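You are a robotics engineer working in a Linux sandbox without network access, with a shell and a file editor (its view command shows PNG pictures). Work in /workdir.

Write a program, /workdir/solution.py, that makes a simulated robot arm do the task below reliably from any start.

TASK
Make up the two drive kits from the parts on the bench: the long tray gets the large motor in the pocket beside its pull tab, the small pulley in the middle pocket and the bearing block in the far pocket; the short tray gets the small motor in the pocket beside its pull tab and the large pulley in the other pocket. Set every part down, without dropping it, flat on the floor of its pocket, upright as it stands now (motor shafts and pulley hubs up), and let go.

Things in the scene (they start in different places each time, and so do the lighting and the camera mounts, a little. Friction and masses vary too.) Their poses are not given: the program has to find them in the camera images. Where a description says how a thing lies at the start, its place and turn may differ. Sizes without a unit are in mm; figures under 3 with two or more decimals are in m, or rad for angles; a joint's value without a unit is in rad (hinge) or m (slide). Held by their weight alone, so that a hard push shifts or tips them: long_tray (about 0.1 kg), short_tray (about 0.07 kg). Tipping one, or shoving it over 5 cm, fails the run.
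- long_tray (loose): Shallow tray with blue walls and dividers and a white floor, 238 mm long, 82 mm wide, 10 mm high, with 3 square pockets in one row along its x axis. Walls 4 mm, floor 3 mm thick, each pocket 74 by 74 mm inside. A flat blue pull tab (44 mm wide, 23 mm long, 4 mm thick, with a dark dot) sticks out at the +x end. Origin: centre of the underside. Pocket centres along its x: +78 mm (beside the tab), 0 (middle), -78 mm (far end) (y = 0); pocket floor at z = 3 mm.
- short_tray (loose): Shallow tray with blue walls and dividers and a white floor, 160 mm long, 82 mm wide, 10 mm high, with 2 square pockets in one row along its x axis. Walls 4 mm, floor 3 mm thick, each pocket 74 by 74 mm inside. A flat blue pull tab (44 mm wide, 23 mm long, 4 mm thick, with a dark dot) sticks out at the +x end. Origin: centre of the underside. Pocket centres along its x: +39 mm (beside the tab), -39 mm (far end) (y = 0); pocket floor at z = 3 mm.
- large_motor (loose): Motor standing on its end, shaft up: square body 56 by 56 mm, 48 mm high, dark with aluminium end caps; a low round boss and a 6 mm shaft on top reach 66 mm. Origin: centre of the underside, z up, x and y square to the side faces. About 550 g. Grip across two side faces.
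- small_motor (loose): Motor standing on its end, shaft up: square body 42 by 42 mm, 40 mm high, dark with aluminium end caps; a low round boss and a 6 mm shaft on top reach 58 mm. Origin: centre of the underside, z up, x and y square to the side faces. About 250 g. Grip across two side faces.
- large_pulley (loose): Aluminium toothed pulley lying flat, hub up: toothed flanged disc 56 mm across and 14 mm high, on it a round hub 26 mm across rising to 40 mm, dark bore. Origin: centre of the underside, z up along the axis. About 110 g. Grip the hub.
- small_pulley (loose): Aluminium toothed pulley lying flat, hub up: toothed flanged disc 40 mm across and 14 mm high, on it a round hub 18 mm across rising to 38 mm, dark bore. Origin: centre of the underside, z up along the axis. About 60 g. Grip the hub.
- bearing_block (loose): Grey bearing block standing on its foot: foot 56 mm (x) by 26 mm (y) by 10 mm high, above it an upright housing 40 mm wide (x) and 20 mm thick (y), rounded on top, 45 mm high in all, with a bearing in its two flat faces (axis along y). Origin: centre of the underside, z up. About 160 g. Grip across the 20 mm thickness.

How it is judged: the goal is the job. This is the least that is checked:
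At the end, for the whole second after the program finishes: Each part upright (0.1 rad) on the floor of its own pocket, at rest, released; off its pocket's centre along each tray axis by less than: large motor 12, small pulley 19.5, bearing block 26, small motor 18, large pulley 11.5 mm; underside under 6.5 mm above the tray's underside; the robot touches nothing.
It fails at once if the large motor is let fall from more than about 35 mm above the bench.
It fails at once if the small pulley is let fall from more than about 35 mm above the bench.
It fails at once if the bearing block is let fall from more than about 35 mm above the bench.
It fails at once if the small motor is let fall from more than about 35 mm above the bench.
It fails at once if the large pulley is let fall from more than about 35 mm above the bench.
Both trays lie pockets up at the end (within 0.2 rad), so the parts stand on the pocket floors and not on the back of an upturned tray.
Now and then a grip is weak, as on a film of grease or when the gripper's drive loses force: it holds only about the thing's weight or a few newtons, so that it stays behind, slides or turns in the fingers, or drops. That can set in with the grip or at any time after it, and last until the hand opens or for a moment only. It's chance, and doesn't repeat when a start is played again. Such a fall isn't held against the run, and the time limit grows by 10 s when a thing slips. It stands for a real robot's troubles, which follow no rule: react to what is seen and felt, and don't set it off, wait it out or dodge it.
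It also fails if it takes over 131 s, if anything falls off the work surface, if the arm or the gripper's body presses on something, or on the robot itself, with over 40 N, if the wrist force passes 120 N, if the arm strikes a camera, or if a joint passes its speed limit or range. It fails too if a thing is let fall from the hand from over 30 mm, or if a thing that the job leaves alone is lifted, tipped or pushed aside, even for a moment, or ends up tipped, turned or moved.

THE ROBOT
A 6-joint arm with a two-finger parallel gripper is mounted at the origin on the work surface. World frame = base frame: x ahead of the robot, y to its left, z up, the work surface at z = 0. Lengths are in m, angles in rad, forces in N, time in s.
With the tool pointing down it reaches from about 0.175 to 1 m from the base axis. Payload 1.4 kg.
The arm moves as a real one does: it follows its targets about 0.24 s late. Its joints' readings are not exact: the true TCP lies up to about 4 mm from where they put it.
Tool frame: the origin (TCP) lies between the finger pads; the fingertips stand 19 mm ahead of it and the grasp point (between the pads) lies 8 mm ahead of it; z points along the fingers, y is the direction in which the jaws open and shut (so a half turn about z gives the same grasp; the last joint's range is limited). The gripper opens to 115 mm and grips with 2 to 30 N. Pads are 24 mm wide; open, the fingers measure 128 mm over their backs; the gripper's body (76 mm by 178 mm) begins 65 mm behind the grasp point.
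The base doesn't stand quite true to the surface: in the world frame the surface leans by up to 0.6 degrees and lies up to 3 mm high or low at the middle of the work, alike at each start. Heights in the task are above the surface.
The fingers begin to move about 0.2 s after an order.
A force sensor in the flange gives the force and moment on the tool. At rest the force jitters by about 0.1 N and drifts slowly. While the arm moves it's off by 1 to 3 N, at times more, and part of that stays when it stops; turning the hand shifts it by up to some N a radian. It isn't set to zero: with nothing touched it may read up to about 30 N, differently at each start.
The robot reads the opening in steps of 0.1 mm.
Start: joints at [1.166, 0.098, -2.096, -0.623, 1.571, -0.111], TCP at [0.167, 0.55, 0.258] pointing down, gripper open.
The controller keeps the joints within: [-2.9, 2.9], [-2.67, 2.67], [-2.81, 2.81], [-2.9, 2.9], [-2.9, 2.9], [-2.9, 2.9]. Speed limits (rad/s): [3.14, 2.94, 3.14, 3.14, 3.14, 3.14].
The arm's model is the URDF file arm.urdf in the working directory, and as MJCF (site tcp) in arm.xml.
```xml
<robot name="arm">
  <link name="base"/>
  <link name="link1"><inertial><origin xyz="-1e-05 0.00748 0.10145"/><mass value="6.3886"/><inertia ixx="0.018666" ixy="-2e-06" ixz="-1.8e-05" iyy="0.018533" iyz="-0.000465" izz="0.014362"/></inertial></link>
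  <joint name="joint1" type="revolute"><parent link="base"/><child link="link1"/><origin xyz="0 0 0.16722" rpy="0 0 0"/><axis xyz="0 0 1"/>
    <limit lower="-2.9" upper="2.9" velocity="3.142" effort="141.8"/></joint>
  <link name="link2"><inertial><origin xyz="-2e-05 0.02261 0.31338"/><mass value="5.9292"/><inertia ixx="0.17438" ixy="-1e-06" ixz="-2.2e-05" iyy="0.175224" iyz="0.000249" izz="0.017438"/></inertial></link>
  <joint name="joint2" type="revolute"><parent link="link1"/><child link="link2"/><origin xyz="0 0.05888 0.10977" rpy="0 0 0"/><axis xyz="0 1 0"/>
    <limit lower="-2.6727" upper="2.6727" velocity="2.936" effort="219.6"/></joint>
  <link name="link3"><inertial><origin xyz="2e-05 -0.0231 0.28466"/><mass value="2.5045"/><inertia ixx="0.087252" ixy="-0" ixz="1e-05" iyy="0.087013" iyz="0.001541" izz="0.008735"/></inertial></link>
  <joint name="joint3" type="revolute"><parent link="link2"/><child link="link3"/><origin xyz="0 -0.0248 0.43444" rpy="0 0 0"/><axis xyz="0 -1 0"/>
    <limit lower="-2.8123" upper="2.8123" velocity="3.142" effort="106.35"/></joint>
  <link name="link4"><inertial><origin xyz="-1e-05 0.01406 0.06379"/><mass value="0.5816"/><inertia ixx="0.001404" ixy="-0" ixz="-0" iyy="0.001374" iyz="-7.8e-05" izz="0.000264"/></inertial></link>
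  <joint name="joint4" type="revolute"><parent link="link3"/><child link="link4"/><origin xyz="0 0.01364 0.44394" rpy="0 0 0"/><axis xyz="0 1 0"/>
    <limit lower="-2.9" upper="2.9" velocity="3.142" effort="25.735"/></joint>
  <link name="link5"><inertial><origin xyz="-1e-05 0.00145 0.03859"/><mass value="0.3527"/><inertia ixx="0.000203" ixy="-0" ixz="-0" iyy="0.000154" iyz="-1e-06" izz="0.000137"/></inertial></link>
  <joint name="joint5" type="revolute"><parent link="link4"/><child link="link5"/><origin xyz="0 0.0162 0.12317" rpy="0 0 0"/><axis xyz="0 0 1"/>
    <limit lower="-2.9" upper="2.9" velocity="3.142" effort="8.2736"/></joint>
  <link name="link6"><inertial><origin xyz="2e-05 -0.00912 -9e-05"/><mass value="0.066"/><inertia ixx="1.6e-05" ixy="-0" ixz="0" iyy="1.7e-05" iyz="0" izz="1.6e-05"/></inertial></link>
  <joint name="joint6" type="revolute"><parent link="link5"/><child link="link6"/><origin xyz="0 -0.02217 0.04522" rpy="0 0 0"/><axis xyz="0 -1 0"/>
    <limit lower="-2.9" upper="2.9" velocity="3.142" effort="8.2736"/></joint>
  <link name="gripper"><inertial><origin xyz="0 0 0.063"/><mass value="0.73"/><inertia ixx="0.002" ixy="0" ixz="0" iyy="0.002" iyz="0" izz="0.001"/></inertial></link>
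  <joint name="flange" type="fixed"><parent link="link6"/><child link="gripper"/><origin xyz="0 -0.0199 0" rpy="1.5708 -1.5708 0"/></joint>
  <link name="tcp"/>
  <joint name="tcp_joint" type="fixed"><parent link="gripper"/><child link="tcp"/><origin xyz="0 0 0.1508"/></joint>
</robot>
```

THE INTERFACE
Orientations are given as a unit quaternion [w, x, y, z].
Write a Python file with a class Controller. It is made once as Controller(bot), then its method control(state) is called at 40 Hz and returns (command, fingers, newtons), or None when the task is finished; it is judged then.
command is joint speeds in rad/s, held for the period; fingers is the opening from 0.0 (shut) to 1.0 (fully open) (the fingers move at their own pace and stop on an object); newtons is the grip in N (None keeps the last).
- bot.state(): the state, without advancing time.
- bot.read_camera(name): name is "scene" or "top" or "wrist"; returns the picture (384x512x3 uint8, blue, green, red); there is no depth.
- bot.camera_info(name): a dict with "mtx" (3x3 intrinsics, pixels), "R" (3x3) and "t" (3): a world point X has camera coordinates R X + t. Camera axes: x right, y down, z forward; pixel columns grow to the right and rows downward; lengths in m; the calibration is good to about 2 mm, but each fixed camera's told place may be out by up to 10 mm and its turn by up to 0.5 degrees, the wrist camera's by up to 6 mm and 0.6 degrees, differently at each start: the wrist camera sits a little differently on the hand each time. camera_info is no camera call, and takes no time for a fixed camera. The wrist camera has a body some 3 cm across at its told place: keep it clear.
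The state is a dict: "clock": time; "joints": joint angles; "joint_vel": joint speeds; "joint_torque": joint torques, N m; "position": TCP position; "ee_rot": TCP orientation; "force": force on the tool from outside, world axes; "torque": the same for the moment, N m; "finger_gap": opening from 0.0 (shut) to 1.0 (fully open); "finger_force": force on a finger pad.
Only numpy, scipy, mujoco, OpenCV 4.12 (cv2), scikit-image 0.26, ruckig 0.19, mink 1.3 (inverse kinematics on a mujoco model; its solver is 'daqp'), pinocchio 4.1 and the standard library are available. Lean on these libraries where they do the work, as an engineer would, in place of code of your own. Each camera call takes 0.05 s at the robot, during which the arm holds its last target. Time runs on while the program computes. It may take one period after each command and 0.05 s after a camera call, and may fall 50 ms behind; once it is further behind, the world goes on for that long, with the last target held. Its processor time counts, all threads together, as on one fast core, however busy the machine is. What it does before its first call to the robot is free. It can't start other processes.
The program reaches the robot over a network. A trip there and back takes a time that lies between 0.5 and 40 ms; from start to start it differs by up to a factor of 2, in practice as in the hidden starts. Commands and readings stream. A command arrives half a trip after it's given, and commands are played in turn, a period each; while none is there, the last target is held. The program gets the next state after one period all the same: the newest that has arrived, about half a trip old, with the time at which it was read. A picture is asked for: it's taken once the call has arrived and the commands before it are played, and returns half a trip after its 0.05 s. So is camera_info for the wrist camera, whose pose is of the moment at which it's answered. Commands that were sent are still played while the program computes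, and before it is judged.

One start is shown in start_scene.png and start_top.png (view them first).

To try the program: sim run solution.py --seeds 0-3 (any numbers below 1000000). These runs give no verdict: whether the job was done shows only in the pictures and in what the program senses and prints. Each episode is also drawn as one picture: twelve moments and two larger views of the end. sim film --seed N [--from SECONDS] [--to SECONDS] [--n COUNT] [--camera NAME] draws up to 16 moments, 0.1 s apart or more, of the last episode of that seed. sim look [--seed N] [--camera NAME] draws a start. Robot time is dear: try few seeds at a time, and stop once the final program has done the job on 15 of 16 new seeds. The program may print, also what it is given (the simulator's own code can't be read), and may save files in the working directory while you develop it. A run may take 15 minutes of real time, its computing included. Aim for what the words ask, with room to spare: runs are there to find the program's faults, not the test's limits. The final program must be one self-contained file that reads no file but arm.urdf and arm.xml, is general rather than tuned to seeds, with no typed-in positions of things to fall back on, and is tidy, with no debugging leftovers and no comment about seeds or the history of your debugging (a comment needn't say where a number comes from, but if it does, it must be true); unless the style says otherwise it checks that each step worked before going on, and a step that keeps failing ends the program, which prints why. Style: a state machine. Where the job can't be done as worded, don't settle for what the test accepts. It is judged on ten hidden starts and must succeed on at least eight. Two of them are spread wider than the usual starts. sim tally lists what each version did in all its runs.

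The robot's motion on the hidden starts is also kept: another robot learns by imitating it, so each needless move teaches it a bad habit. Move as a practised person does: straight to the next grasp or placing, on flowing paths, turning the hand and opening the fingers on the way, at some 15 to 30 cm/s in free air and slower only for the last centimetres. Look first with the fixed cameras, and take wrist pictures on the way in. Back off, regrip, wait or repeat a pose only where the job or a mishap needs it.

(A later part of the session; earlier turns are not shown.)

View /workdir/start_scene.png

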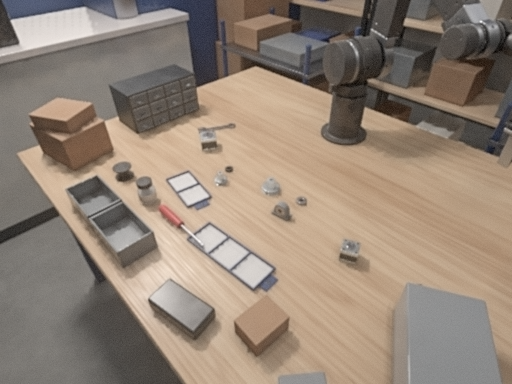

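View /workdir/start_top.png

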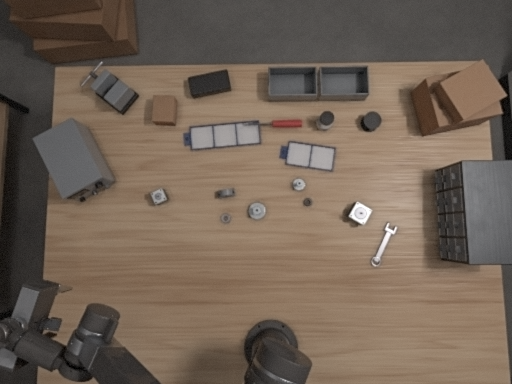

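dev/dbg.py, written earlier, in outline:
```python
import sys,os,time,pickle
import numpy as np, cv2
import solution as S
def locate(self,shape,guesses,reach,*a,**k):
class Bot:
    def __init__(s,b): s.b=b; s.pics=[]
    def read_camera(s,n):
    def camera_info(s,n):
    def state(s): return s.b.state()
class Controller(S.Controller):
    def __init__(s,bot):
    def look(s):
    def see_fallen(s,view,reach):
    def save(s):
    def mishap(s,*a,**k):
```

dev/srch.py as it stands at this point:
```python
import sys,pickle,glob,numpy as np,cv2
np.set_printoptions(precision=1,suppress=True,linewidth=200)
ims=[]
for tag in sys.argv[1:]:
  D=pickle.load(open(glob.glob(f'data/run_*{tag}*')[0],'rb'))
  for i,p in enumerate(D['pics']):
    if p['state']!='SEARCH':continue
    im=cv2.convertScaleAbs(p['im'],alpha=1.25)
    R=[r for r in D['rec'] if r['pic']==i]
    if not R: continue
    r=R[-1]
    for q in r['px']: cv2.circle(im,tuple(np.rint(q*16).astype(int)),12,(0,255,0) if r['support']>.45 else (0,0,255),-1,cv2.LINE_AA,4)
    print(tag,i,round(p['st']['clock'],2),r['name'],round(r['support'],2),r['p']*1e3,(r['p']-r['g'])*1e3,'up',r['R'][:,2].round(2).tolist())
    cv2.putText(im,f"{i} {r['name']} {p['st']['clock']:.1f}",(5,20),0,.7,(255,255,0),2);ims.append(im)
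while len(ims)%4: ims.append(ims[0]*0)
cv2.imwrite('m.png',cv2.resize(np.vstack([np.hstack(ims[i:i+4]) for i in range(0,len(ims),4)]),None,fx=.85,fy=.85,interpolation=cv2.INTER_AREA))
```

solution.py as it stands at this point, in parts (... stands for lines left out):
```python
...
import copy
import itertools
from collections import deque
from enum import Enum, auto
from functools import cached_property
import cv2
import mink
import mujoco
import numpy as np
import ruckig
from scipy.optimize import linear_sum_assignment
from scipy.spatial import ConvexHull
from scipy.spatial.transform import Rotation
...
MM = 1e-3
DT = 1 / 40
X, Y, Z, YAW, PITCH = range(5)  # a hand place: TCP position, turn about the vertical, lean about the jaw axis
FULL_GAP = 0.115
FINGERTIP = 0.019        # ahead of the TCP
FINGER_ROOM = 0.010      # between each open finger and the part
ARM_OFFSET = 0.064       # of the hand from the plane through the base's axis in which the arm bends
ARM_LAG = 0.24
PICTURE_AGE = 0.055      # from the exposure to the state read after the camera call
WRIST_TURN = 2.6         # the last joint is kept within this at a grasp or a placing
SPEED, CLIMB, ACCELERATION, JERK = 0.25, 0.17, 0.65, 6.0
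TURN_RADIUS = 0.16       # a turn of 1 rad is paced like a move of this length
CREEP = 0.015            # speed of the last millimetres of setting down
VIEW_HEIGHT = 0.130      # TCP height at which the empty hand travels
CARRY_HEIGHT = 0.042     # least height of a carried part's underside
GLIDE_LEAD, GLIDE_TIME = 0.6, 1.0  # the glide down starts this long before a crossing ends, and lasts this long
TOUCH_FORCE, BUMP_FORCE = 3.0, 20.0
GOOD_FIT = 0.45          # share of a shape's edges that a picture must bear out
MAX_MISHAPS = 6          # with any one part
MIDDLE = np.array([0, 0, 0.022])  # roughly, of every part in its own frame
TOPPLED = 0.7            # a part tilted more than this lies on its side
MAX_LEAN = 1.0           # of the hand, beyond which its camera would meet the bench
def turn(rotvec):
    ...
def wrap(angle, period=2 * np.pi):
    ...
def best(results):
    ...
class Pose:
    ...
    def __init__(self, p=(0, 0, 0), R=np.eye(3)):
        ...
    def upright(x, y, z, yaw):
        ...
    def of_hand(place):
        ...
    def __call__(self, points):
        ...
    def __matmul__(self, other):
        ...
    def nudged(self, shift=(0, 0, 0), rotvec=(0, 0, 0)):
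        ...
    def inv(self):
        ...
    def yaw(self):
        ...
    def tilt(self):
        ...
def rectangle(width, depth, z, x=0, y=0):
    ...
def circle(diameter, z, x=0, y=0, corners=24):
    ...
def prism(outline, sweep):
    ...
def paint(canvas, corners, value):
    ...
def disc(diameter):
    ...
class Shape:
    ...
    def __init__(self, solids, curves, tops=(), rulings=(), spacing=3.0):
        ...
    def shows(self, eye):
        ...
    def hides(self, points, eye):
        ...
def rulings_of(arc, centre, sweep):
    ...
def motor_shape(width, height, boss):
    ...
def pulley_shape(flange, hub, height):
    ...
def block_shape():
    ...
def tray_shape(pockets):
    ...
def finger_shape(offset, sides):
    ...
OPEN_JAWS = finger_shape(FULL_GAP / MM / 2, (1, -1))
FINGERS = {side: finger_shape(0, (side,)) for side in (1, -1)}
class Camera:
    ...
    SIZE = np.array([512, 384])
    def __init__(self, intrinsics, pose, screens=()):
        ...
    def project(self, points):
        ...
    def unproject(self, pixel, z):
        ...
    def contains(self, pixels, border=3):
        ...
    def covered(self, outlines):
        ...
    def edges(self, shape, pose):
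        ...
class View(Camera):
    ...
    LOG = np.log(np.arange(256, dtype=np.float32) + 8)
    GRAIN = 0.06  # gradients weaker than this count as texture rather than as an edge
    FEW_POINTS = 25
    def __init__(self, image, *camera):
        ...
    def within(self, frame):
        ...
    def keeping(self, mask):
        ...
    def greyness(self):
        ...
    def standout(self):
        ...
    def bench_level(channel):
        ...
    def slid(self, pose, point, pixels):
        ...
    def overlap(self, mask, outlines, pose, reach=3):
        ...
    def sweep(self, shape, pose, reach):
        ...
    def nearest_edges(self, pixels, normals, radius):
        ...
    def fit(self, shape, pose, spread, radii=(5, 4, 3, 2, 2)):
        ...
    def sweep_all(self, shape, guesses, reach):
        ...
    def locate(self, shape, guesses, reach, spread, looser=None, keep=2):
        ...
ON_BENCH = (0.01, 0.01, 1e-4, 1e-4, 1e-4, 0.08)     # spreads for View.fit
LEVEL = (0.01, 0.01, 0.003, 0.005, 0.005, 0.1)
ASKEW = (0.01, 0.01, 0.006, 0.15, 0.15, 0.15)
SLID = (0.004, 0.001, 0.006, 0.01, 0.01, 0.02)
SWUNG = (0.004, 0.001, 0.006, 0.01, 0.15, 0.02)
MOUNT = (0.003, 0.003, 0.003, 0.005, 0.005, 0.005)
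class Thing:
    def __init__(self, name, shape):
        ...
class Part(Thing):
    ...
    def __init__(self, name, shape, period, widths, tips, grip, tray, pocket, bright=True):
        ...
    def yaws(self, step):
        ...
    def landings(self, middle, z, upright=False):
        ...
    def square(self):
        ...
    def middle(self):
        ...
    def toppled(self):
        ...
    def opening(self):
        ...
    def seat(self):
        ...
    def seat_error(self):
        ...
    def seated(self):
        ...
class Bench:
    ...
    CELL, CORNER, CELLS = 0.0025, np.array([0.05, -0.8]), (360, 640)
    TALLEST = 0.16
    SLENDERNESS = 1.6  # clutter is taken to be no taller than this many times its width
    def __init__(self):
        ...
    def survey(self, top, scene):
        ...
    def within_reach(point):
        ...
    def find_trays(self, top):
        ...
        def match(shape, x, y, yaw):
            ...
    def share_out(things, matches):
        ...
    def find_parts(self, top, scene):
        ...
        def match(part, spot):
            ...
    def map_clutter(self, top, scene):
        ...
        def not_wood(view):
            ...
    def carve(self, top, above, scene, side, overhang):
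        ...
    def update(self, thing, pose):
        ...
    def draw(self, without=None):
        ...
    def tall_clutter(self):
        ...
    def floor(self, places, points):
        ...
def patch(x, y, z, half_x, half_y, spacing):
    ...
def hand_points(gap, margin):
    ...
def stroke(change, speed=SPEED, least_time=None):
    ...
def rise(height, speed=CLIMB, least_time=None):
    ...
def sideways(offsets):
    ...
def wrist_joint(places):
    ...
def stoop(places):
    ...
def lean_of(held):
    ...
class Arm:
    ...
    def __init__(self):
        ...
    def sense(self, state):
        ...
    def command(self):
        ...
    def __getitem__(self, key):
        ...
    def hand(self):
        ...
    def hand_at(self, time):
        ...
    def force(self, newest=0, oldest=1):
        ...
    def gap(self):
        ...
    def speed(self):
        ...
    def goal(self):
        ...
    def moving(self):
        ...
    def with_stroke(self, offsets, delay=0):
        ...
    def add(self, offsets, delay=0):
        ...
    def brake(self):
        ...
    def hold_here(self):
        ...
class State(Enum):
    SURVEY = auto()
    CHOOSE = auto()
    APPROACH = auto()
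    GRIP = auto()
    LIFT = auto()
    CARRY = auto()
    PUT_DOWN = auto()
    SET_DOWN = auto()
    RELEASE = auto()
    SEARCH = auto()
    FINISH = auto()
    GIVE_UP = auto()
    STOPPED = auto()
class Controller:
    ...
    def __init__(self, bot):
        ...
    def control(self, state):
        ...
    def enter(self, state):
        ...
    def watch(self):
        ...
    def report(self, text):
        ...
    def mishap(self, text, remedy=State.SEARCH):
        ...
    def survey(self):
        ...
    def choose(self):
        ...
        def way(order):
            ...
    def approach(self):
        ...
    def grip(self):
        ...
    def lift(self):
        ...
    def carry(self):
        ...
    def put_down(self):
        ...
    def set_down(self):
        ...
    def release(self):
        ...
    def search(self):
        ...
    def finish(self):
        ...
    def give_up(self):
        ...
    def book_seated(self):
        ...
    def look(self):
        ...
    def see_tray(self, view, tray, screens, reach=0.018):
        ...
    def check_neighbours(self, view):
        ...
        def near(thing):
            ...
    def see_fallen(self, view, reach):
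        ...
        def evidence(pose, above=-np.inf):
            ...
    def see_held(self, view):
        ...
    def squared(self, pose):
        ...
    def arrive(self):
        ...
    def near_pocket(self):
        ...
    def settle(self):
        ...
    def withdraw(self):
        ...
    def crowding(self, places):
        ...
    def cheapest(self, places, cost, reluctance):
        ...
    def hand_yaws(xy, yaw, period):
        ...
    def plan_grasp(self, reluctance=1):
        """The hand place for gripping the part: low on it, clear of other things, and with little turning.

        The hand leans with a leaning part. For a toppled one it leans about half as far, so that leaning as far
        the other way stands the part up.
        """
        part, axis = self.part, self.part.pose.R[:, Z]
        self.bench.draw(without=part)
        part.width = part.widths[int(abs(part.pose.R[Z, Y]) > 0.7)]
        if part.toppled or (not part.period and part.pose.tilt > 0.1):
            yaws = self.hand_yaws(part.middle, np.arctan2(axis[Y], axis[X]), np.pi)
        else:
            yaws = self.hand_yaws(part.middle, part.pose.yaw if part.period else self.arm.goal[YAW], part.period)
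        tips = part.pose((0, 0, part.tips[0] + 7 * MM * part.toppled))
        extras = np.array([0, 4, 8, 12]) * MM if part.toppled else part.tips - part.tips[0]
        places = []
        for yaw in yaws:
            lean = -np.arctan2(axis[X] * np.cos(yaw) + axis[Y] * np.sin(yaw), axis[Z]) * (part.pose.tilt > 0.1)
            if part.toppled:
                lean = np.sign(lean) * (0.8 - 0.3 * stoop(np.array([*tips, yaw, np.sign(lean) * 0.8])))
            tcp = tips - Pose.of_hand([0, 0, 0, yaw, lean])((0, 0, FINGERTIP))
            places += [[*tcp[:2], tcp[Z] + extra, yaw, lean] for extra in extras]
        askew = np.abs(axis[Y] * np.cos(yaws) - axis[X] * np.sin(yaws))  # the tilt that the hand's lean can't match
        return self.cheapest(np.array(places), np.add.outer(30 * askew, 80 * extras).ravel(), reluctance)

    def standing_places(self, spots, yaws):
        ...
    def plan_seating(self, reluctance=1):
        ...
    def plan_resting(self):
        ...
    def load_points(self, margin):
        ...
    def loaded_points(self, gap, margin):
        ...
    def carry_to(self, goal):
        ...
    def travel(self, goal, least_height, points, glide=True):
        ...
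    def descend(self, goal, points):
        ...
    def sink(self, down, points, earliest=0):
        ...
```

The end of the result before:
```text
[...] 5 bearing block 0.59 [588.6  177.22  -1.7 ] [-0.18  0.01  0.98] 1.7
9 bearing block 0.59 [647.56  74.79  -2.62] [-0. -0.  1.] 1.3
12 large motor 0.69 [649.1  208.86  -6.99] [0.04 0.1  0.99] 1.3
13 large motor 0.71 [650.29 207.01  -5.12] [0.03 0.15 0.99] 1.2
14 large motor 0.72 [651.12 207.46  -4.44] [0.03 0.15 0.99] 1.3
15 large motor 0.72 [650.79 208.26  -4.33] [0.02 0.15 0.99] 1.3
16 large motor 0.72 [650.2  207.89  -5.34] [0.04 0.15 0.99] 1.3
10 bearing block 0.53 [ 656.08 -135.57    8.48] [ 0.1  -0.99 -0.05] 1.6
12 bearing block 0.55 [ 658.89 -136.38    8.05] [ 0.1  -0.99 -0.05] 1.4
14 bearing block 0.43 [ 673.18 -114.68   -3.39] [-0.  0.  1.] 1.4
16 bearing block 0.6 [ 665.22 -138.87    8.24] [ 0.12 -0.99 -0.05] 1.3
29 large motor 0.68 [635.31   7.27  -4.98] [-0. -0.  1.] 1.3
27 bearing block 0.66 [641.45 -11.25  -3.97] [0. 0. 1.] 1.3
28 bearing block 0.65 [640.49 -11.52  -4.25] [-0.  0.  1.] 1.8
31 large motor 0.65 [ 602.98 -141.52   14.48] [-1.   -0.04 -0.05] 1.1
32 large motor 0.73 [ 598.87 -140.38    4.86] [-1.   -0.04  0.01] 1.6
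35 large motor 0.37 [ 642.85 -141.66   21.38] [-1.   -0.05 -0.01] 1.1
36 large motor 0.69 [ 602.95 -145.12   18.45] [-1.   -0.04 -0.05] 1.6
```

```bash
cd /workdir && cat > dev/topple.py <<'E'
import sys;sys.path.insert(0,'/workdir/dev')
import dbg, numpy as np
from solution import *
class Controller(dbg.Controller):
    """Development only: lays each part on its side once, so that the program has to stand it up again."""
    laid=()
    def plan_grasp(s,reluctance=1):
        g=super().plan_grasp(reluctance)
        if s.part.name not in s.laid and s.state is State.GRIP:
            tips=s.part.pose((0,0,s.part.tips[0]+.009))
            g=np.array([*(tips-Pose.of_hand([0,0,0,g[YAW],.6])((0,0,FINGERTIP))),g[YAW],.6])
        return g
    def lift(s):
        if s.part.name in s.laid: return (yield from super().lift())
        s.laid+=(s.part.name,)
        g=s.arm.goal; g[PITCH]=-.75
        c=(Pose.of_hand(g)@s.held)(s.part.shape.corners); g[Z]+=s.part.pose.p[Z]-c[:,Z].min()
        s.arm.add(rise(.025)); yield from s.settle()
        s.arm.add(stroke([0,0,0,0,-1.35])); yield from s.settle()
        s.goal,s.bound_for_pocket=g,False
        print('laying',s.part.name)
        return State.SET_DOWN
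E
sim run dev/topple.py --seeds 5
```

```text
seed 5: ran (43.01 s, 0.92 s of it while the program computed)
  peaks (forces smoothed over 0.04 s; joint_speed as a share of its limit): {'wrist_N': 6.51, 'joint_speed': 0.57}
  printed:
    tag 18147142_27218
    laying small pulley
      8.6 s  small pulley: is not to be seen where it was let go
       found 0.49 tilt 1.52
       found 0.63 tilt 1.97
     18.2 s  small pulley: the fingers closed to 0.5 mm, which is not its width
       found 0.56 tilt 1.93
     24.0 s  small pulley: the fingers closed to 0.5 mm, which is not its width
       found 0.68 tilt 1.94
     29.8 s  small pulley: the fingers closed to 0.5 mm, which is not its width
       found 0.51 tilt 1.89
     35.1 s  small pulley: the fingers closed to 0.5 mm, which is not its width
       found 0.64 tilt 1.94
     40.2 s  small pulley: the fingers closed to 0.5 mm, which is not its width
     41.7 s  stopping, the job is not done. small pulley: the fingers closed to 0.5 mm, which is not its width
seed 5 drawn, picture: /workdir/pics/film_33_5.png
1 run
```

```bash
cd /workdir && OMP_NUM_THREADS=1 python dev/srch.py 18147142; sim film --seed 5 --from 14 --to 18.5 --n 16 --camera wrist
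```

View /workdir/m.png

```text
18147142 5 10.07 small pulley 0.49 [416.6 191.3  21.4] [29.7 16.7  4.2] up [-1.0, 0.02, 0.05]
18147142 6 13.51 small pulley 0.63 [392.3 182.8  21.1] [5.4 8.2 3.9] up [0.02, 0.92, -0.39]
18147142 7 19.77 small pulley 0.56 [422.4 189.1  22.4] [30.1  6.3  1.2] up [-0.52, 0.78, -0.35]
18147142 8 25.48 small pulley 0.68 [428.3 185.6  20.9] [ 5.9 -3.5 -1.5] up [-0.03, 0.93, -0.36]
18147142 9 31.29 small pulley 0.51 [452.2 191.3  22.9] [23.9  5.7  2. ] up [-0.55, 0.77, -0.32]
18147142 10 36.58 small pulley 0.64 [459.8 193.4  24.4] [7.6 2.1 1.5] up [-0.57, 0.74, -0.36]
picture: /workdir/pics/part_3_5.png
```

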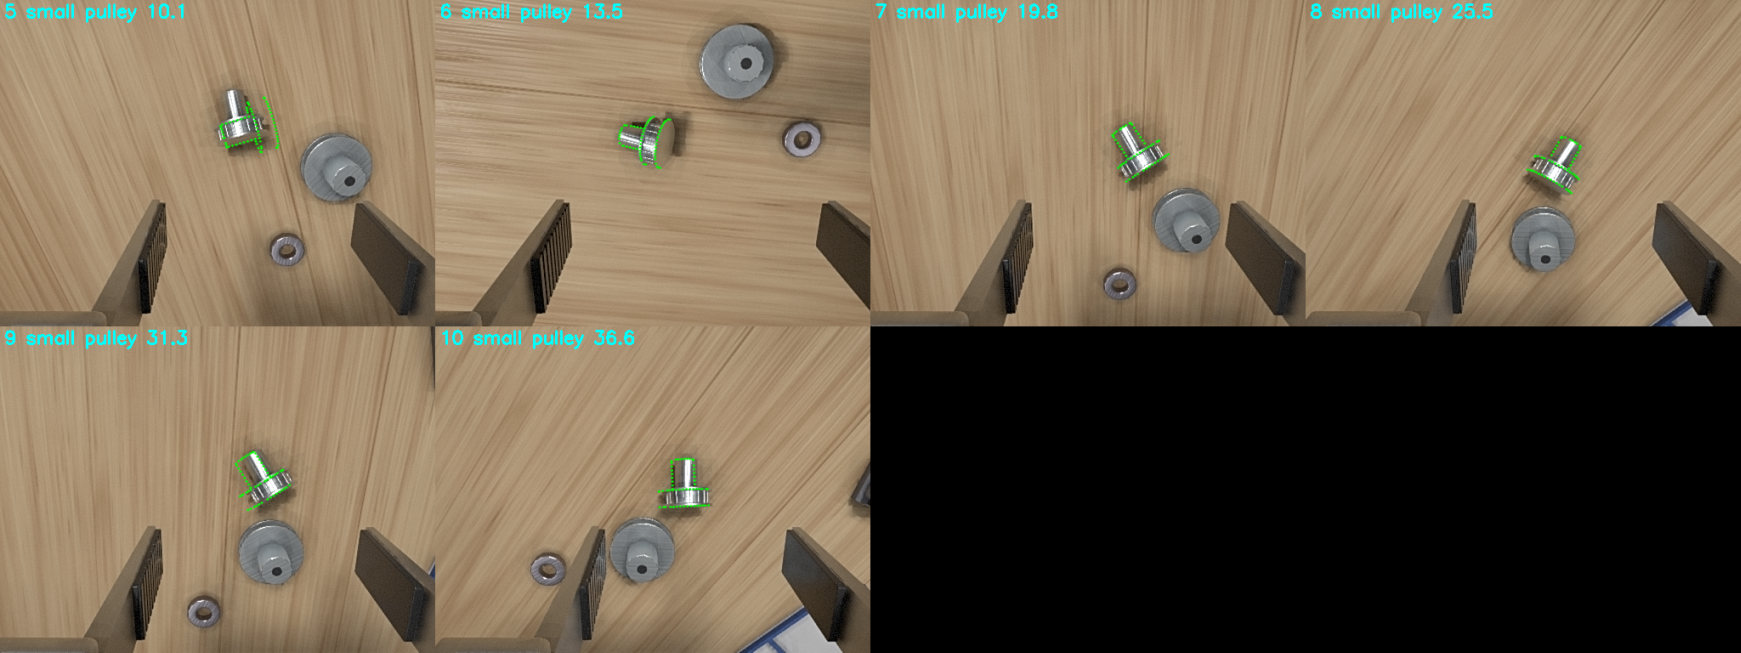

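View /workdir/pics/part_3_5.png

```bash
cd /workdir && cat dev/trace.py; OMP_NUM_THREADS=1 python dev/trace.py 18147142 15 18.5 6
```

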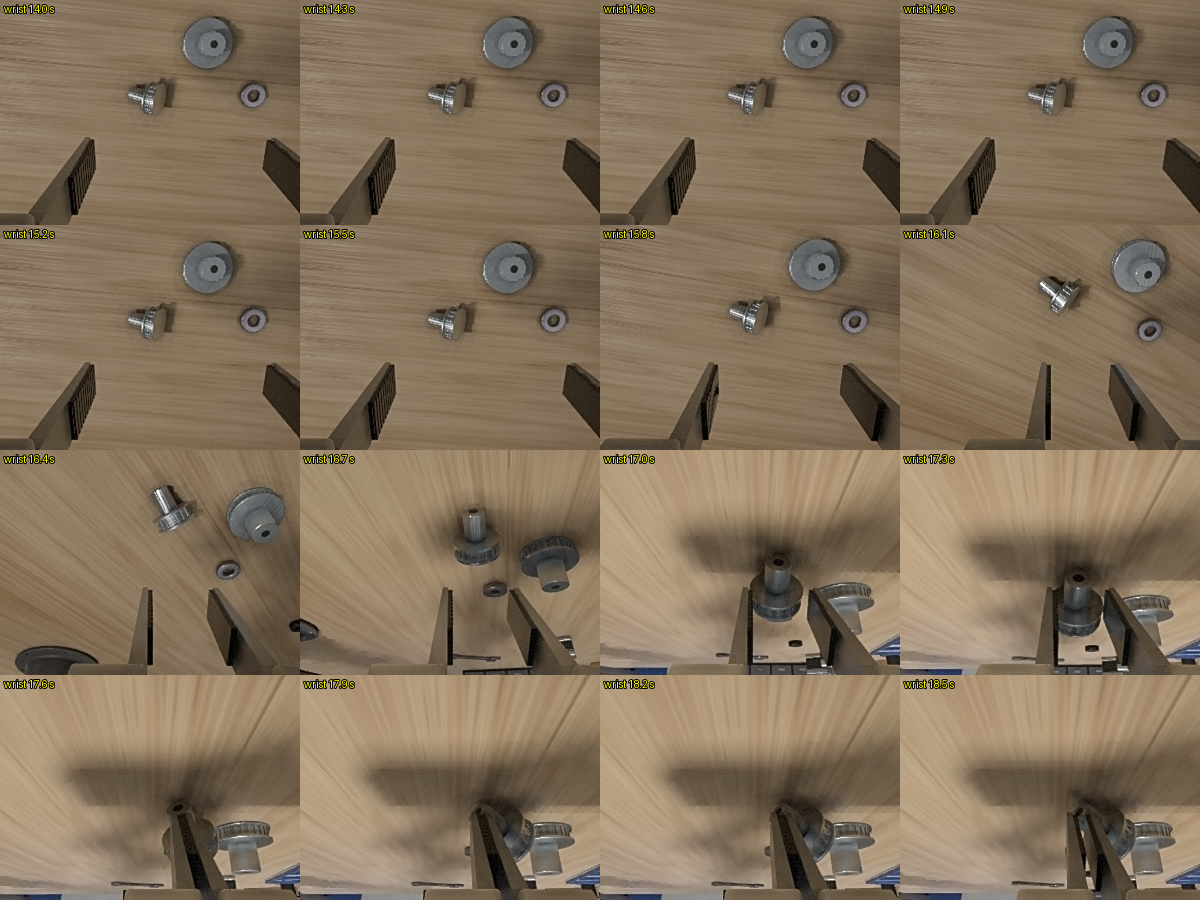

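```text
import sys,pickle,glob,numpy as np
np.set_printoptions(precision=1,suppress=True,linewidth=200,floatmode='fixed')
D=pickle.load(open(glob.glob(f'data/run_*{sys.argv[1]}*')[0],'rb'))
L=[l for l in D['log'] if float(sys.argv[2])<=l['st']['clock']<=float(sys.argv[3])][::int(sys.argv[4]) if len(sys.argv)>4 else 1]
for l in L:
    s=l['st'];print('%.2f'%s['clock'],l['state'],s['position']*1e3,'plan',l['plan'][:3]*1e3,'%.2f %.2f'%tuple(l['plan'][3:]),'goalz %.1f'%(l['goal'][2]*1e3),'F',s['force'],'gap %.1f ff %.1f'%(s['finger_gap']*115,s['finger_force']))
15.01 SEARCH [387.8 174.8 170.7] plan [386.9 174.6 170.0] 0.08 0.00 goalz 0.0 F [ 4.8 -8.0 -1.5] gap 114.9 ff 0.0
15.16 SEARCH [387.8 174.8 170.7] plan [386.9 174.6 170.0] 0.08 0.00 goalz 0.0 F [ 4.7 -8.2 -1.6] gap 114.9 ff 0.0
15.31 SEARCH [387.8 174.8 170.7] plan [386.9 174.6 170.0] 0.08 0.00 goalz 0.0 F [ 4.7 -8.2 -1.7] gap 114.9 ff 0.0
15.46 GRIP [387.8 174.8 170.7] plan [387.0 174.9 170.0] 0.09 -0.01 goalz 32.3 F [ 4.8 -8.3 -1.6] gap 114.9 ff 0.0
15.61 GRIP [387.6 174.9 170.5] plan [387.4 177.7 170.0] 0.18 -0.05 goalz 32.3 F [ 4.5 -8.1 -1.8] gap 112.4 ff 0.0
15.76 GRIP [387.3 175.5 169.9] plan [388.1 183.3 170.0] 0.36 -0.15 goalz 32.3 F [ 4.4 -7.8 -2.3] gap 91.3 ff 0.0
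15.91 GRIP [388.0 178.8 169.8] plan [389.1 190.6 169.0] 0.59 -0.28 goalz 32.3 F [ 3.9 -8.5 -1.8] gap 67.7 ff 0.0
16.06 GRIP [390.1 184.7 170.2] plan [390.1 197.9 157.2] 0.82 -0.41 goalz 32.3 F [ 4.9 -8.5 -1.4] gap 44.0 ff 0.0
16.21 GRIP [392.6 192.1 166.3] plan [391.1 205.2 133.4] 1.06 -0.53 goalz 32.3 F [ 5.1 -6.9 -2.1] gap 38.3 ff 0.0
16.36 GRIP [393.8 199.4 151.0] plan [392.1 212.4 107.9] 1.29 -0.66 goalz 32.3 F [ 4.0 -5.1 -1.4] gap 38.0 ff 0.0
16.51 GRIP [394.1 206.6 127.5] plan [392.8 217.7  82.4] 1.46 -0.75 goalz 32.3 F [ 3.7 -3.6 -2.6] gap 38.0 ff 0.0
16.66 GRIP [394.1 213.2 101.8] plan [393.1 220.1  57.0] 1.54 -0.80 goalz 32.3 F [ 1.6 -4.2 -4.0] gap 38.0 ff 0.0
16.81 GRIP [394.5 218.4  76.2] plan [393.2 220.4  37.8] 1.55 -0.80 goalz 32.3 F [-1.3 -4.0 -3.2] gap 38.0 ff 0.0
16.96 GRIP [394.2 220.3  52.7] plan [393.2 220.4  32.4] 1.55 -0.80 goalz 32.3 F [ 1.2 -3.4 -4.7] gap 38.0 ff 0.0
17.11 GRIP [394.0 220.3  38.4] plan [393.2 220.4  32.3] 1.55 -0.80 goalz 32.3 F [ 1.2 -3.7 -5.3] gap 38.0 ff 0.0
17.26 GRIP [394.5 220.8  34.9] plan [393.2 220.4  32.3] 1.55 -0.80 goalz 32.3 F [ 1.3 -3.5 -4.8] gap 37.4 ff 0.0
17.41 GRIP [394.9 221.3  34.6] plan [393.2 220.4  32.3] 1.55 -0.80 goalz 32.3 F [ 0.8 -3.6 -4.8] gap 18.3 ff 0.1
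17.56 GRIP [395.0 221.4  34.1] plan [393.2 220.4  32.3] 1.55 -0.80 goalz 32.3 F [ 1.1 -3.3 -2.7] gap 1.3 ff 1.0
17.71 GRIP [394.3 221.1  33.1] plan [393.2 220.4  32.3] 1.55 -0.80 goalz 32.3 F [ 0.8 -3.8 -5.7] gap 0.5 ff 0.0
17.86 GRIP [394.0 220.9  32.7] plan [393.2 220.4  32.3] 1.55 -0.80 goalz 32.3 F [ 0.6 -4.0 -5.6] gap 0.5 ff 0.0
18.01 GRIP [394.0 220.9  32.7] plan [393.2 220.4  32.3] 1.55 -0.80 goalz 32.3 F [ 0.8 -3.9 -5.2] gap 0.5 ff 0.0
18.16 GRIP [394.0 221.0  32.7] plan [393.2 220.4  32.3] 1.55 -0.80 goalz 32.3 F [ 0.6 -3.9 -5.4] gap 0.5 ff 0.0
18.31 SEARCH [394.0 221.0  32.7] plan [393.2 220.4  33.3] 1.55 -0.80 goalz 0.0 F [ 0.8 -3.7 -5.2] gap 0.5 ff 0.0
18.46 SEARCH [393.7 220.8  32.6] plan [393.2 220.4  45.1] 1.55 -0.80 goalz 0.0 F [ 1.0 -3.5 -5.2] gap 1.1 ff 0.1
```

```bash
cd /workdir && python - <<'E'
s=open('solution.py').read()
def rep(a,b):
    global s
    assert s.count(a)==1,(s.count(a),a)
    s=s.replace(a,b)
rep("""        tips = part.pose((0, 0, part.tips[0] + 7 * MM * part.toppled))
        extras = np.array([0, 4, 8, 12]) * MM if part.toppled else part.tips - part.tips[0]
""","""        tips, extras = part.pose((0, 0, part.tips[0])), part.tips - part.tips[0]
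        if part.toppled:
            tips, extras = tips + 9 * MM * axis - (0, 0, 5 * MM), np.zeros(1)
""")
rep("""        askew = np.abs(""","""        places = np.array(places)
        if part.toppled:
            places[:, Z] = np.maximum(places[:, Z], self.bench.floor(places, hand_points(part.opening, 0)) + 3.5 * MM)
        askew = np.abs(""")
rep("""        return self.cheapest(np.array(places), np.add.outer(30 * askew, 80 * extras).ravel(), reluctance)
""","""        return self.cheapest(places, 30 * np.repeat(askew, len(extras)) + 80 * places[:, Z], reluctance)
""")
open('solution.py','w').write(s)
E
sim run dev/topple.py --seeds 5
```

```text
seed 5: ran (89.0 s, 0.89 s of it while the program computed)
  peaks (forces smoothed over 0.04 s; joint_speed as a share of its limit): {'wrist_N': 34.38, 'joint_speed': 0.64}
  printed:
    tag 18227935_29097
    laying small pulley
      8.6 s  small pulley: is not to be seen where it was let go
       found 0.49 tilt 1.96
       found 0.59 tilt 1.96
     27.0 s  small pulley: seated, -1.7 and -2.4 mm off the centre
    laying small motor
     33.8 s  small motor: is not to be seen where it was let go
       found 0.64 tilt 1.54
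     41.9 s  small motor: is not to be seen where it was let go
       found 0.82 tilt 0.00
     49.3 s  small motor: seated, -1.5 and -3.3 mm off the centre
    laying large pulley
     56.3 s  large pulley: is not to be seen where it was let go
       found 0.56 tilt 2.06
     61.4 s  large pulley: the fingers closed to 45.1 mm, which is not its width
       found 0.55 tilt 2.01
     66.7 s  large pulley: the fingers closed to 23.3 mm, which is not its width
       found 0.53 tilt 2.00
     72.0 s  large pulley: the fingers closed to 23.0 mm, which is not its width
       found 0.58 tilt 2.05
     77.3 s  large pulley: the fingers closed to 44.5 mm, which is not its width
       found 0.43 tilt 1.60
       found 0.66 tilt 2.06
     86.2 s  large pulley: the fingers closed to 45.0 mm, which is not its width
     87.7 s  stopping, the job is not done. large pulley: the fingers closed to 45.0 mm, which is not its width
seed 5 drawn, picture: /workdir/pics/film_34_5.png
1 run
```

```bash
cd /workdir && sim film --seed 5 --from 59.5 --to 67 --n 16 --camera wrist; OMP_NUM_THREADS=1 python dev/srch.py 18227935; OMP_NUM_THREADS=1 python dev/trace.py 18227935 60 61.6 4;OMP_NUM_THREADS=1 python dev/trace.py 18227935 65.5 66.9 4; OMP_NUM_THREADS=1 python dev/trace.py 18227935 37 42 6
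```

View /workdir/pics/part_4_5.png

View /workdir/m.png

```text
picture: /workdir/pics/part_4_5.png
18227935 5 10.06 small pulley 0.49 [391.8 183.6  21.8] [4.8 9.  4.6] up [0.04, 0.93, -0.38]
18227935 6 13.49 small pulley 0.59 [393.6 182.6  21.8] [6.6 8.  4.6] up [0.08, 0.92, -0.38]
18227935 14 35.45 small motor 0.64 [ 493.6 -227.8    4.7] [ 3.  -0.5 -6.9] up [0.97, 0.24, 0.03]
18227935 16 43.44 small motor 0.82 [ 541.6 -194.3  -12.3] [ -3.1 -16.2  -9.2] up [0.0, 0.0, 1.0]
18227935 22 57.83 large pulley 0.56 [456.5 110.5  23.1] [ 4.9 25.4 -2. ] up [0.19, 0.86, -0.47]
18227935 23 63.07 large pulley 0.55 [458.3 103.7  23.1] [ 1.8 -6.9  0. ] up [0.3, 0.85, -0.43]
18227935 24 68.38 large pulley 0.53 [459.2  90.3  22.3] [  0.8 -13.4  -0.8] up [0.36, 0.83, -0.41]
18227935 25 73.69 large pulley 0.58 [450.6  81.4  26. ] [-8.6 -8.9  3.6] up [0.5, 0.73, -0.47]
18227935 26 78.94 large pulley 0.43 [446.8  76.6  22.4] [-3.8 -4.8 -3.6] up [0.59, 0.8, -0.03]
18227935 27 82.38 large pulley 0.66 [446.4  77.3  25.7] [-4.2 -4.1 -0.3] up [0.56, 0.68, -0.47]
60.01 GRIP [451.9  85.3 160.0] plan [454.6  99.2 154.9] 1.36 -0.18 goalz 19.8 F [ 1.2 -6.7 -1.8] gap 102.8 ff 0.0
60.11 GRIP [452.7  88.4 159.5] plan [456.9 110.1 143.8] 1.36 -0.32 goalz 19.8 F [ 1.4 -8.1 -1.2] gap 87.4 ff 0.0
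60.21 GRIP [454.3  94.3 156.7] plan [459.4 122.4 127.7] 1.35 -0.47 goalz 19.8 F [ 2.5 -7.5 -0.4] gap 71.6 ff 0.0
60.31 GRIP [456.2 103.1 148.8] plan [461.8 133.4 110.7] 1.35 -0.61 goalz 19.8 F [ 1.4 -6.6 -0.6] gap 55.7 ff 0.0
60.41 GRIP [458.4 114.0 135.9] plan [463.5 141.4  93.7] 1.35 -0.72 goalz 19.8 F [ 2.5 -6.9 -2.7] gap 47.2 ff 0.0
60.51 GRIP [460.9 125.3 120.3] plan [464.5 146.2  76.7] 1.35 -0.78 goalz 19.8 F [ 1.3 -3.8 -2.2] gap 46.2 ff 0.0
60.61 GRIP [463.4 135.2 103.8] plan [464.8 147.9  59.7] 1.35 -0.80 goalz 19.8 F [ 2.3 -2.3 -2.6] gap 46.1 ff 0.0
60.71 GRIP [465.3 142.3  87.2] plan [464.8 148.0  42.8] 1.35 -0.80 goalz 19.8 F [ 2.2 -3.7 -3.9] gap 46.0 ff 0.0
60.81 GRIP [466.3 146.4  70.4] plan [464.8 148.0  29.0] 1.35 -0.80 goalz 19.8 F [ 2.8 -4.3 -5.1] gap 46.0 ff 0.0
60.91 GRIP [465.8 147.6  53.6] plan [464.8 148.0  21.5] 1.35 -0.80 goalz 19.8 F [ 1.7 -4.4 -4.4] gap 46.0 ff 0.0
61.01 GRIP [465.1 147.8  38.7] plan [464.8 148.0  19.8] 1.35 -0.80 goalz 19.8 F [ 0.5 -3.4 -5.0] gap 46.0 ff 0.0
61.11 GRIP [464.7 147.7  28.2] plan [464.8 148.0  19.8] 1.35 -0.80 goalz 19.8 F [-0.3 -3.2 -2.7] gap 46.0 ff 1.4
61.21 GRIP [465.9 147.8  24.2] plan [464.8 148.0  19.8] 1.35 -0.80 goalz 19.8 F [-1.6 -3.2  7.8] gap 46.1 ff 7.4
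61.31 GRIP [467.2 148.2  23.5] plan [464.8 148.0  19.8] 1.35 -0.80 goalz 19.8 F [-2.1 -4.2 10.8] gap 45.6 ff 18.4
61.41 SEARCH [467.8 148.3  23.4] plan [464.8 148.0  19.8] 1.35 -0.80 goalz 0.0 F [-2.5 -3.9 12.4] gap 45.1 ff 19.2
61.51 SEARCH [468.4 148.5  23.4] plan [464.8 148.0  21.8] 1.35 -0.80 goalz 0.0 F [ 3.3 -4.7  4.6] gap 43.9 ff 18.5
65.52 GRIP [464.1 131.0 146.0] plan [468.4 137.4 106.4] 1.26 -0.58 goalz 19.8 F [ 2.1 -6.5 -0.8] gap 59.7 ff 0.0
65.62 GRIP [465.5 133.1 132.0] plan [469.9 138.9  89.4] 1.25 -0.69 goalz 19.8 F [ 0.8 -5.0 -1.2] gap 48.0 ff 0.0
65.72 GRIP [467.6 135.6 116.0] plan [470.9 139.9  72.4] 1.24 -0.77 goalz 19.8 F [ 0.8 -6.6 -3.1] gap 46.2 ff 0.0
65.82 GRIP [469.9 138.0  99.5] plan [471.3 140.3  55.4] 1.23 -0.80 goalz 19.8 F [ 3.1 -3.5 -3.5] gap 46.1 ff 0.0
65.92 GRIP [471.8 139.9  82.9] plan [471.3 140.4  38.9] 1.23 -0.80 goalz 19.8 F [ 3.3 -3.3 -4.0] gap 46.0 ff 0.0
66.02 GRIP [473.0 140.9  66.1] plan [471.3 140.4  26.5] 1.23 -0.80 goalz 19.8 F [ 2.4 -4.5 -5.3] gap 46.0 ff 0.0
66.12 GRIP [472.5 140.8  49.6] plan [471.3 140.4  20.7] 1.23 -0.80 goalz 19.8 F [ 2.6 -2.6 -4.8] gap 46.0 ff 0.2
66.22 GRIP [471.7 140.5  35.6] plan [471.3 140.4  19.8] 1.23 -0.80 goalz 19.8 F [ 1.8 -3.4 -4.7] gap 46.0 ff 0.4
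66.32 GRIP [471.3 140.1  26.6] plan [471.3 140.4  19.8] 1.23 -0.80 goalz 19.8 F [ 2.9 -2.6 -1.0] gap 46.1 ff 2.6
66.42 GRIP [472.6 140.4  23.8] plan [471.3 140.4  19.8] 1.23 -0.80 goalz 19.8 F [ 0.0 -2.3  6.4] gap 46.1 ff 6.1
66.52 GRIP [473.3 140.9  22.8] plan [471.3 140.4  19.8] 1.23 -0.80 goalz 19.8 F [ 2.3 -3.3 -4.9] gap 43.4 ff 0.0
66.62 GRIP [472.9 140.8  21.7] plan [471.3 140.4  19.8] 1.23 -0.80 goalz 19.8 F [ 3.2 -3.7 -4.8] gap 30.1 ff 0.1
66.72 SEARCH [472.8 140.7  21.1] plan [471.3 140.4  19.8] 1.23 -0.80 goalz 0.0 F [ 3.1 -3.7 -2.9] gap 23.3 ff 19.8
66.82 SEARCH [472.8 140.8  21.0] plan [471.3 140.4  21.8] 1.23 -0.80 goalz 0.0 F [ 2.9 -3.5 -2.2] gap 23.3 ff 19.8
37.00 SEARCH [ 491.3 -227.8  160.7] plan [ 490.6 -227.3  160.0] 0.26 0.00 goalz 0.0 F [ 4.2 -7.6 -1.5] gap 114.9 ff 0.0
37.15 SEARCH [ 491.3 -227.8  160.7] plan [ 490.6 -227.3  160.0] 0.26 0.00 goalz 0.0 F [ 4.7 -7.6 -1.5] gap 114.9 ff 0.0
37.30 SEARCH [ 491.3 -227.8  160.7] plan [ 490.6 -227.3  160.0] 0.26 0.00 goalz 0.0 F [ 4.5 -7.6 -1.7] gap 114.9 ff 0.0
37.45 GRIP [ 491.3 -227.8  160.7] plan [ 490.9 -227.3  160.0] 0.26 -0.01 goalz 28.9 F [ 4.6 -7.6 -1.6] gap 114.9 ff 0.0
37.60 GRIP [ 491.0 -228.0  160.5] plan [ 494.5 -226.5  158.1] 0.25 -0.08 goalz 28.9 F [ 4.3 -7.6 -1.2] gap 114.3 ff 0.0
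37.75 GRIP [ 491.1 -227.8  158.9] plan [ 502.6 -224.7  143.8] 0.25 -0.24 goalz 28.9 F [ 3.9 -8.0 -0.5] gap 95.2 ff 0.0
37.90 GRIP [ 496.5 -227.2  153.1] plan [ 513.9 -222.2  119.2] 0.25 -0.47 goalz 28.9 F [ 5.0 -6.7 -0.5] gap 71.6 ff 0.0
38.05 GRIP [ 506.1 -225.4  136.1] plan [ 523.6 -220.1   93.7] 0.25 -0.67 goalz 28.9 F [ 4.9 -7.4 -1.8] gap 62.4 ff 0.0
38.20 GRIP [ 517.9 -223.2  112.6] plan [ 528.9 -218.9   68.2] 0.25 -0.78 goalz 28.9 F [ 6.5 -6.8 -4.1] gap 62.0 ff 0.0
38.35 GRIP [ 527.0 -221.3   87.1] plan [ 530.0 -218.6   43.8] 0.25 -0.80 goalz 28.9 F [10.1 -7.9 -4.6] gap 62.0 ff 0.0
38.50 GRIP [ 530.9 -220.1   61.6] plan [ 530.0 -218.6   30.5] 0.25 -0.80 goalz 28.9 F [ 9.2 -7.3 -5.5] gap 62.0 ff 0.0
38.65 GRIP [ 529.9 -219.1   41.1] plan [ 530.0 -218.6   28.9] 0.25 -0.80 goalz 28.9 F [ 9.1 -7.2 -5.7] gap 62.0 ff 0.0
38.80 GRIP [ 529.7 -219.0   32.6] plan [ 530.0 -218.6   28.9] 0.25 -0.80 goalz 28.9 F [ 7.7 -7.1 -4.7] gap 62.0 ff 0.0
38.95 GRIP [ 531.1 -219.3   31.7] plan [ 530.0 -218.6   28.9] 0.25 -0.80 goalz 28.9 F [ 8.0 -6.8 -5.0] gap 56.6 ff 0.0
39.10 GRIP [ 531.4 -219.4   31.2] plan [ 530.0 -218.6   28.9] 0.25 -0.80 goalz 28.9 F [ 6.7 -6.0  3.3] gap 41.9 ff 24.9
39.25 SET_DOWN [ 531.7 -219.5   31.2] plan [ 530.0 -218.6   32.2] 0.25 -0.80 goalz 33.7 F [ 6.3 -6.3  2.6] gap 41.9 ff 24.9
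39.40 SET_DOWN [ 531.6 -219.4   31.2] plan [ 530.0 -218.6   48.6] 0.25 -0.80 goalz 33.7 F [ 8.6 -7.4 -6.0] gap 41.9 ff 24.9
39.55 SET_DOWN [ 530.3 -218.8   37.4] plan [ 530.3 -218.0   68.8] 0.29 -0.74 goalz 33.7 F [ 8.1 -6.2 -7.7] gap 41.9 ff 24.9
39.70 SET_DOWN [ 532.4 -219.2   55.6] plan [ 531.0 -216.4   73.5] 0.39 -0.59 goalz 33.7 F [ 8.0 -5.5 -6.7] gap 41.9 ff 24.9
39.85 SET_DOWN [ 535.5 -218.1   69.8] plan [ 531.9 -213.9   73.6] 0.54 -0.36 goalz 33.7 F [ 7.6 -6.0 -6.6] gap 41.9 ff 24.9
40.00 SET_DOWN [ 535.6 -215.0   72.7] plan [ 533.0 -211.4   73.6] 0.70 -0.13 goalz 33.7 F [ 5.5 -5.3 -4.0] gap 41.9 ff 24.9
40.15 SET_DOWN [ 534.2 -211.7   71.8] plan [ 534.0 -208.9   73.6] 0.86 0.10 goalz 33.7 F [ 5.6 -5.6 -4.8] gap 41.9 ff 24.9
40.30 SET_DOWN [ 533.6 -208.8   71.2] plan [ 535.0 -206.3   73.2] 1.02 0.34 goalz 33.7 F [ 2.9 -8.4 -4.0] gap 41.9 ff 24.9
40.45 SET_DOWN [ 533.8 -206.0   71.7] plan [ 536.0 -204.0   67.4] 1.17 0.56 goalz 33.7 F [ 0.5 -8.0 -3.8] gap 41.9 ff 24.9
40.60 SET_DOWN [ 534.0 -203.6   69.4] plan [ 536.6 -202.5   60.7] 1.26 0.69 goalz 33.7 F [  0.6 -10.0  -3.1] gap 41.9 ff 24.9
40.75 SET_DOWN [ 535.3 -202.9   64.9] plan [ 536.8 -202.0   54.0] 1.29 0.74 goalz 33.7 F [  0.3 -10.7  -3.6] gap 41.9 ff 24.9
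40.90 SET_DOWN [ 537.6 -203.5   60.7] plan [ 536.8 -202.0   47.4] 1.29 0.74 goalz 33.7 F [ -0.3 -11.6  -2.8] gap 41.9 ff 24.9
41.05 SET_DOWN [ 538.1 -203.0   54.9] plan [ 536.8 -202.0   40.7] 1.29 0.74 goalz 33.7 F [ -0.0 -12.1  -3.2] gap 41.9 ff 24.9
41.20 SET_DOWN [ 537.4 -202.0   47.2] plan [ 536.8 -202.0   36.4] 1.29 0.74 goalz 33.7 F [ -0.4 -11.4  -3.6] gap 41.9 ff 24.9
41.35 SET_DOWN [ 537.2 -201.9   40.2] plan [ 536.8 -202.0   34.1] 1.29 0.74 goalz 33.7 F [ -0.6 -11.8  -3.0] gap 41.9 ff 24.9
41.50 SET_DOWN [ 537.4 -202.2   36.7] plan [ 536.8 -202.0   31.9] 1.29 0.74 goalz 33.7 F [ -0.9 -11.9  -0.4] gap 41.9 ff 24.9
41.65 RELEASE [ 538.9 -203.0   36.1] plan [ 536.8 -202.0   36.6] 1.29 0.74 goalz 33.7 F [ -2.2 -11.2   7.4] gap 41.9 ff 25.0
41.80 RELEASE [ 538.4 -203.1   36.1] plan [ 536.8 -202.0   36.6] 1.29 0.74 goalz 33.7 F [  0.3 -12.3  -1.2] gap 47.3 ff 0.0
```

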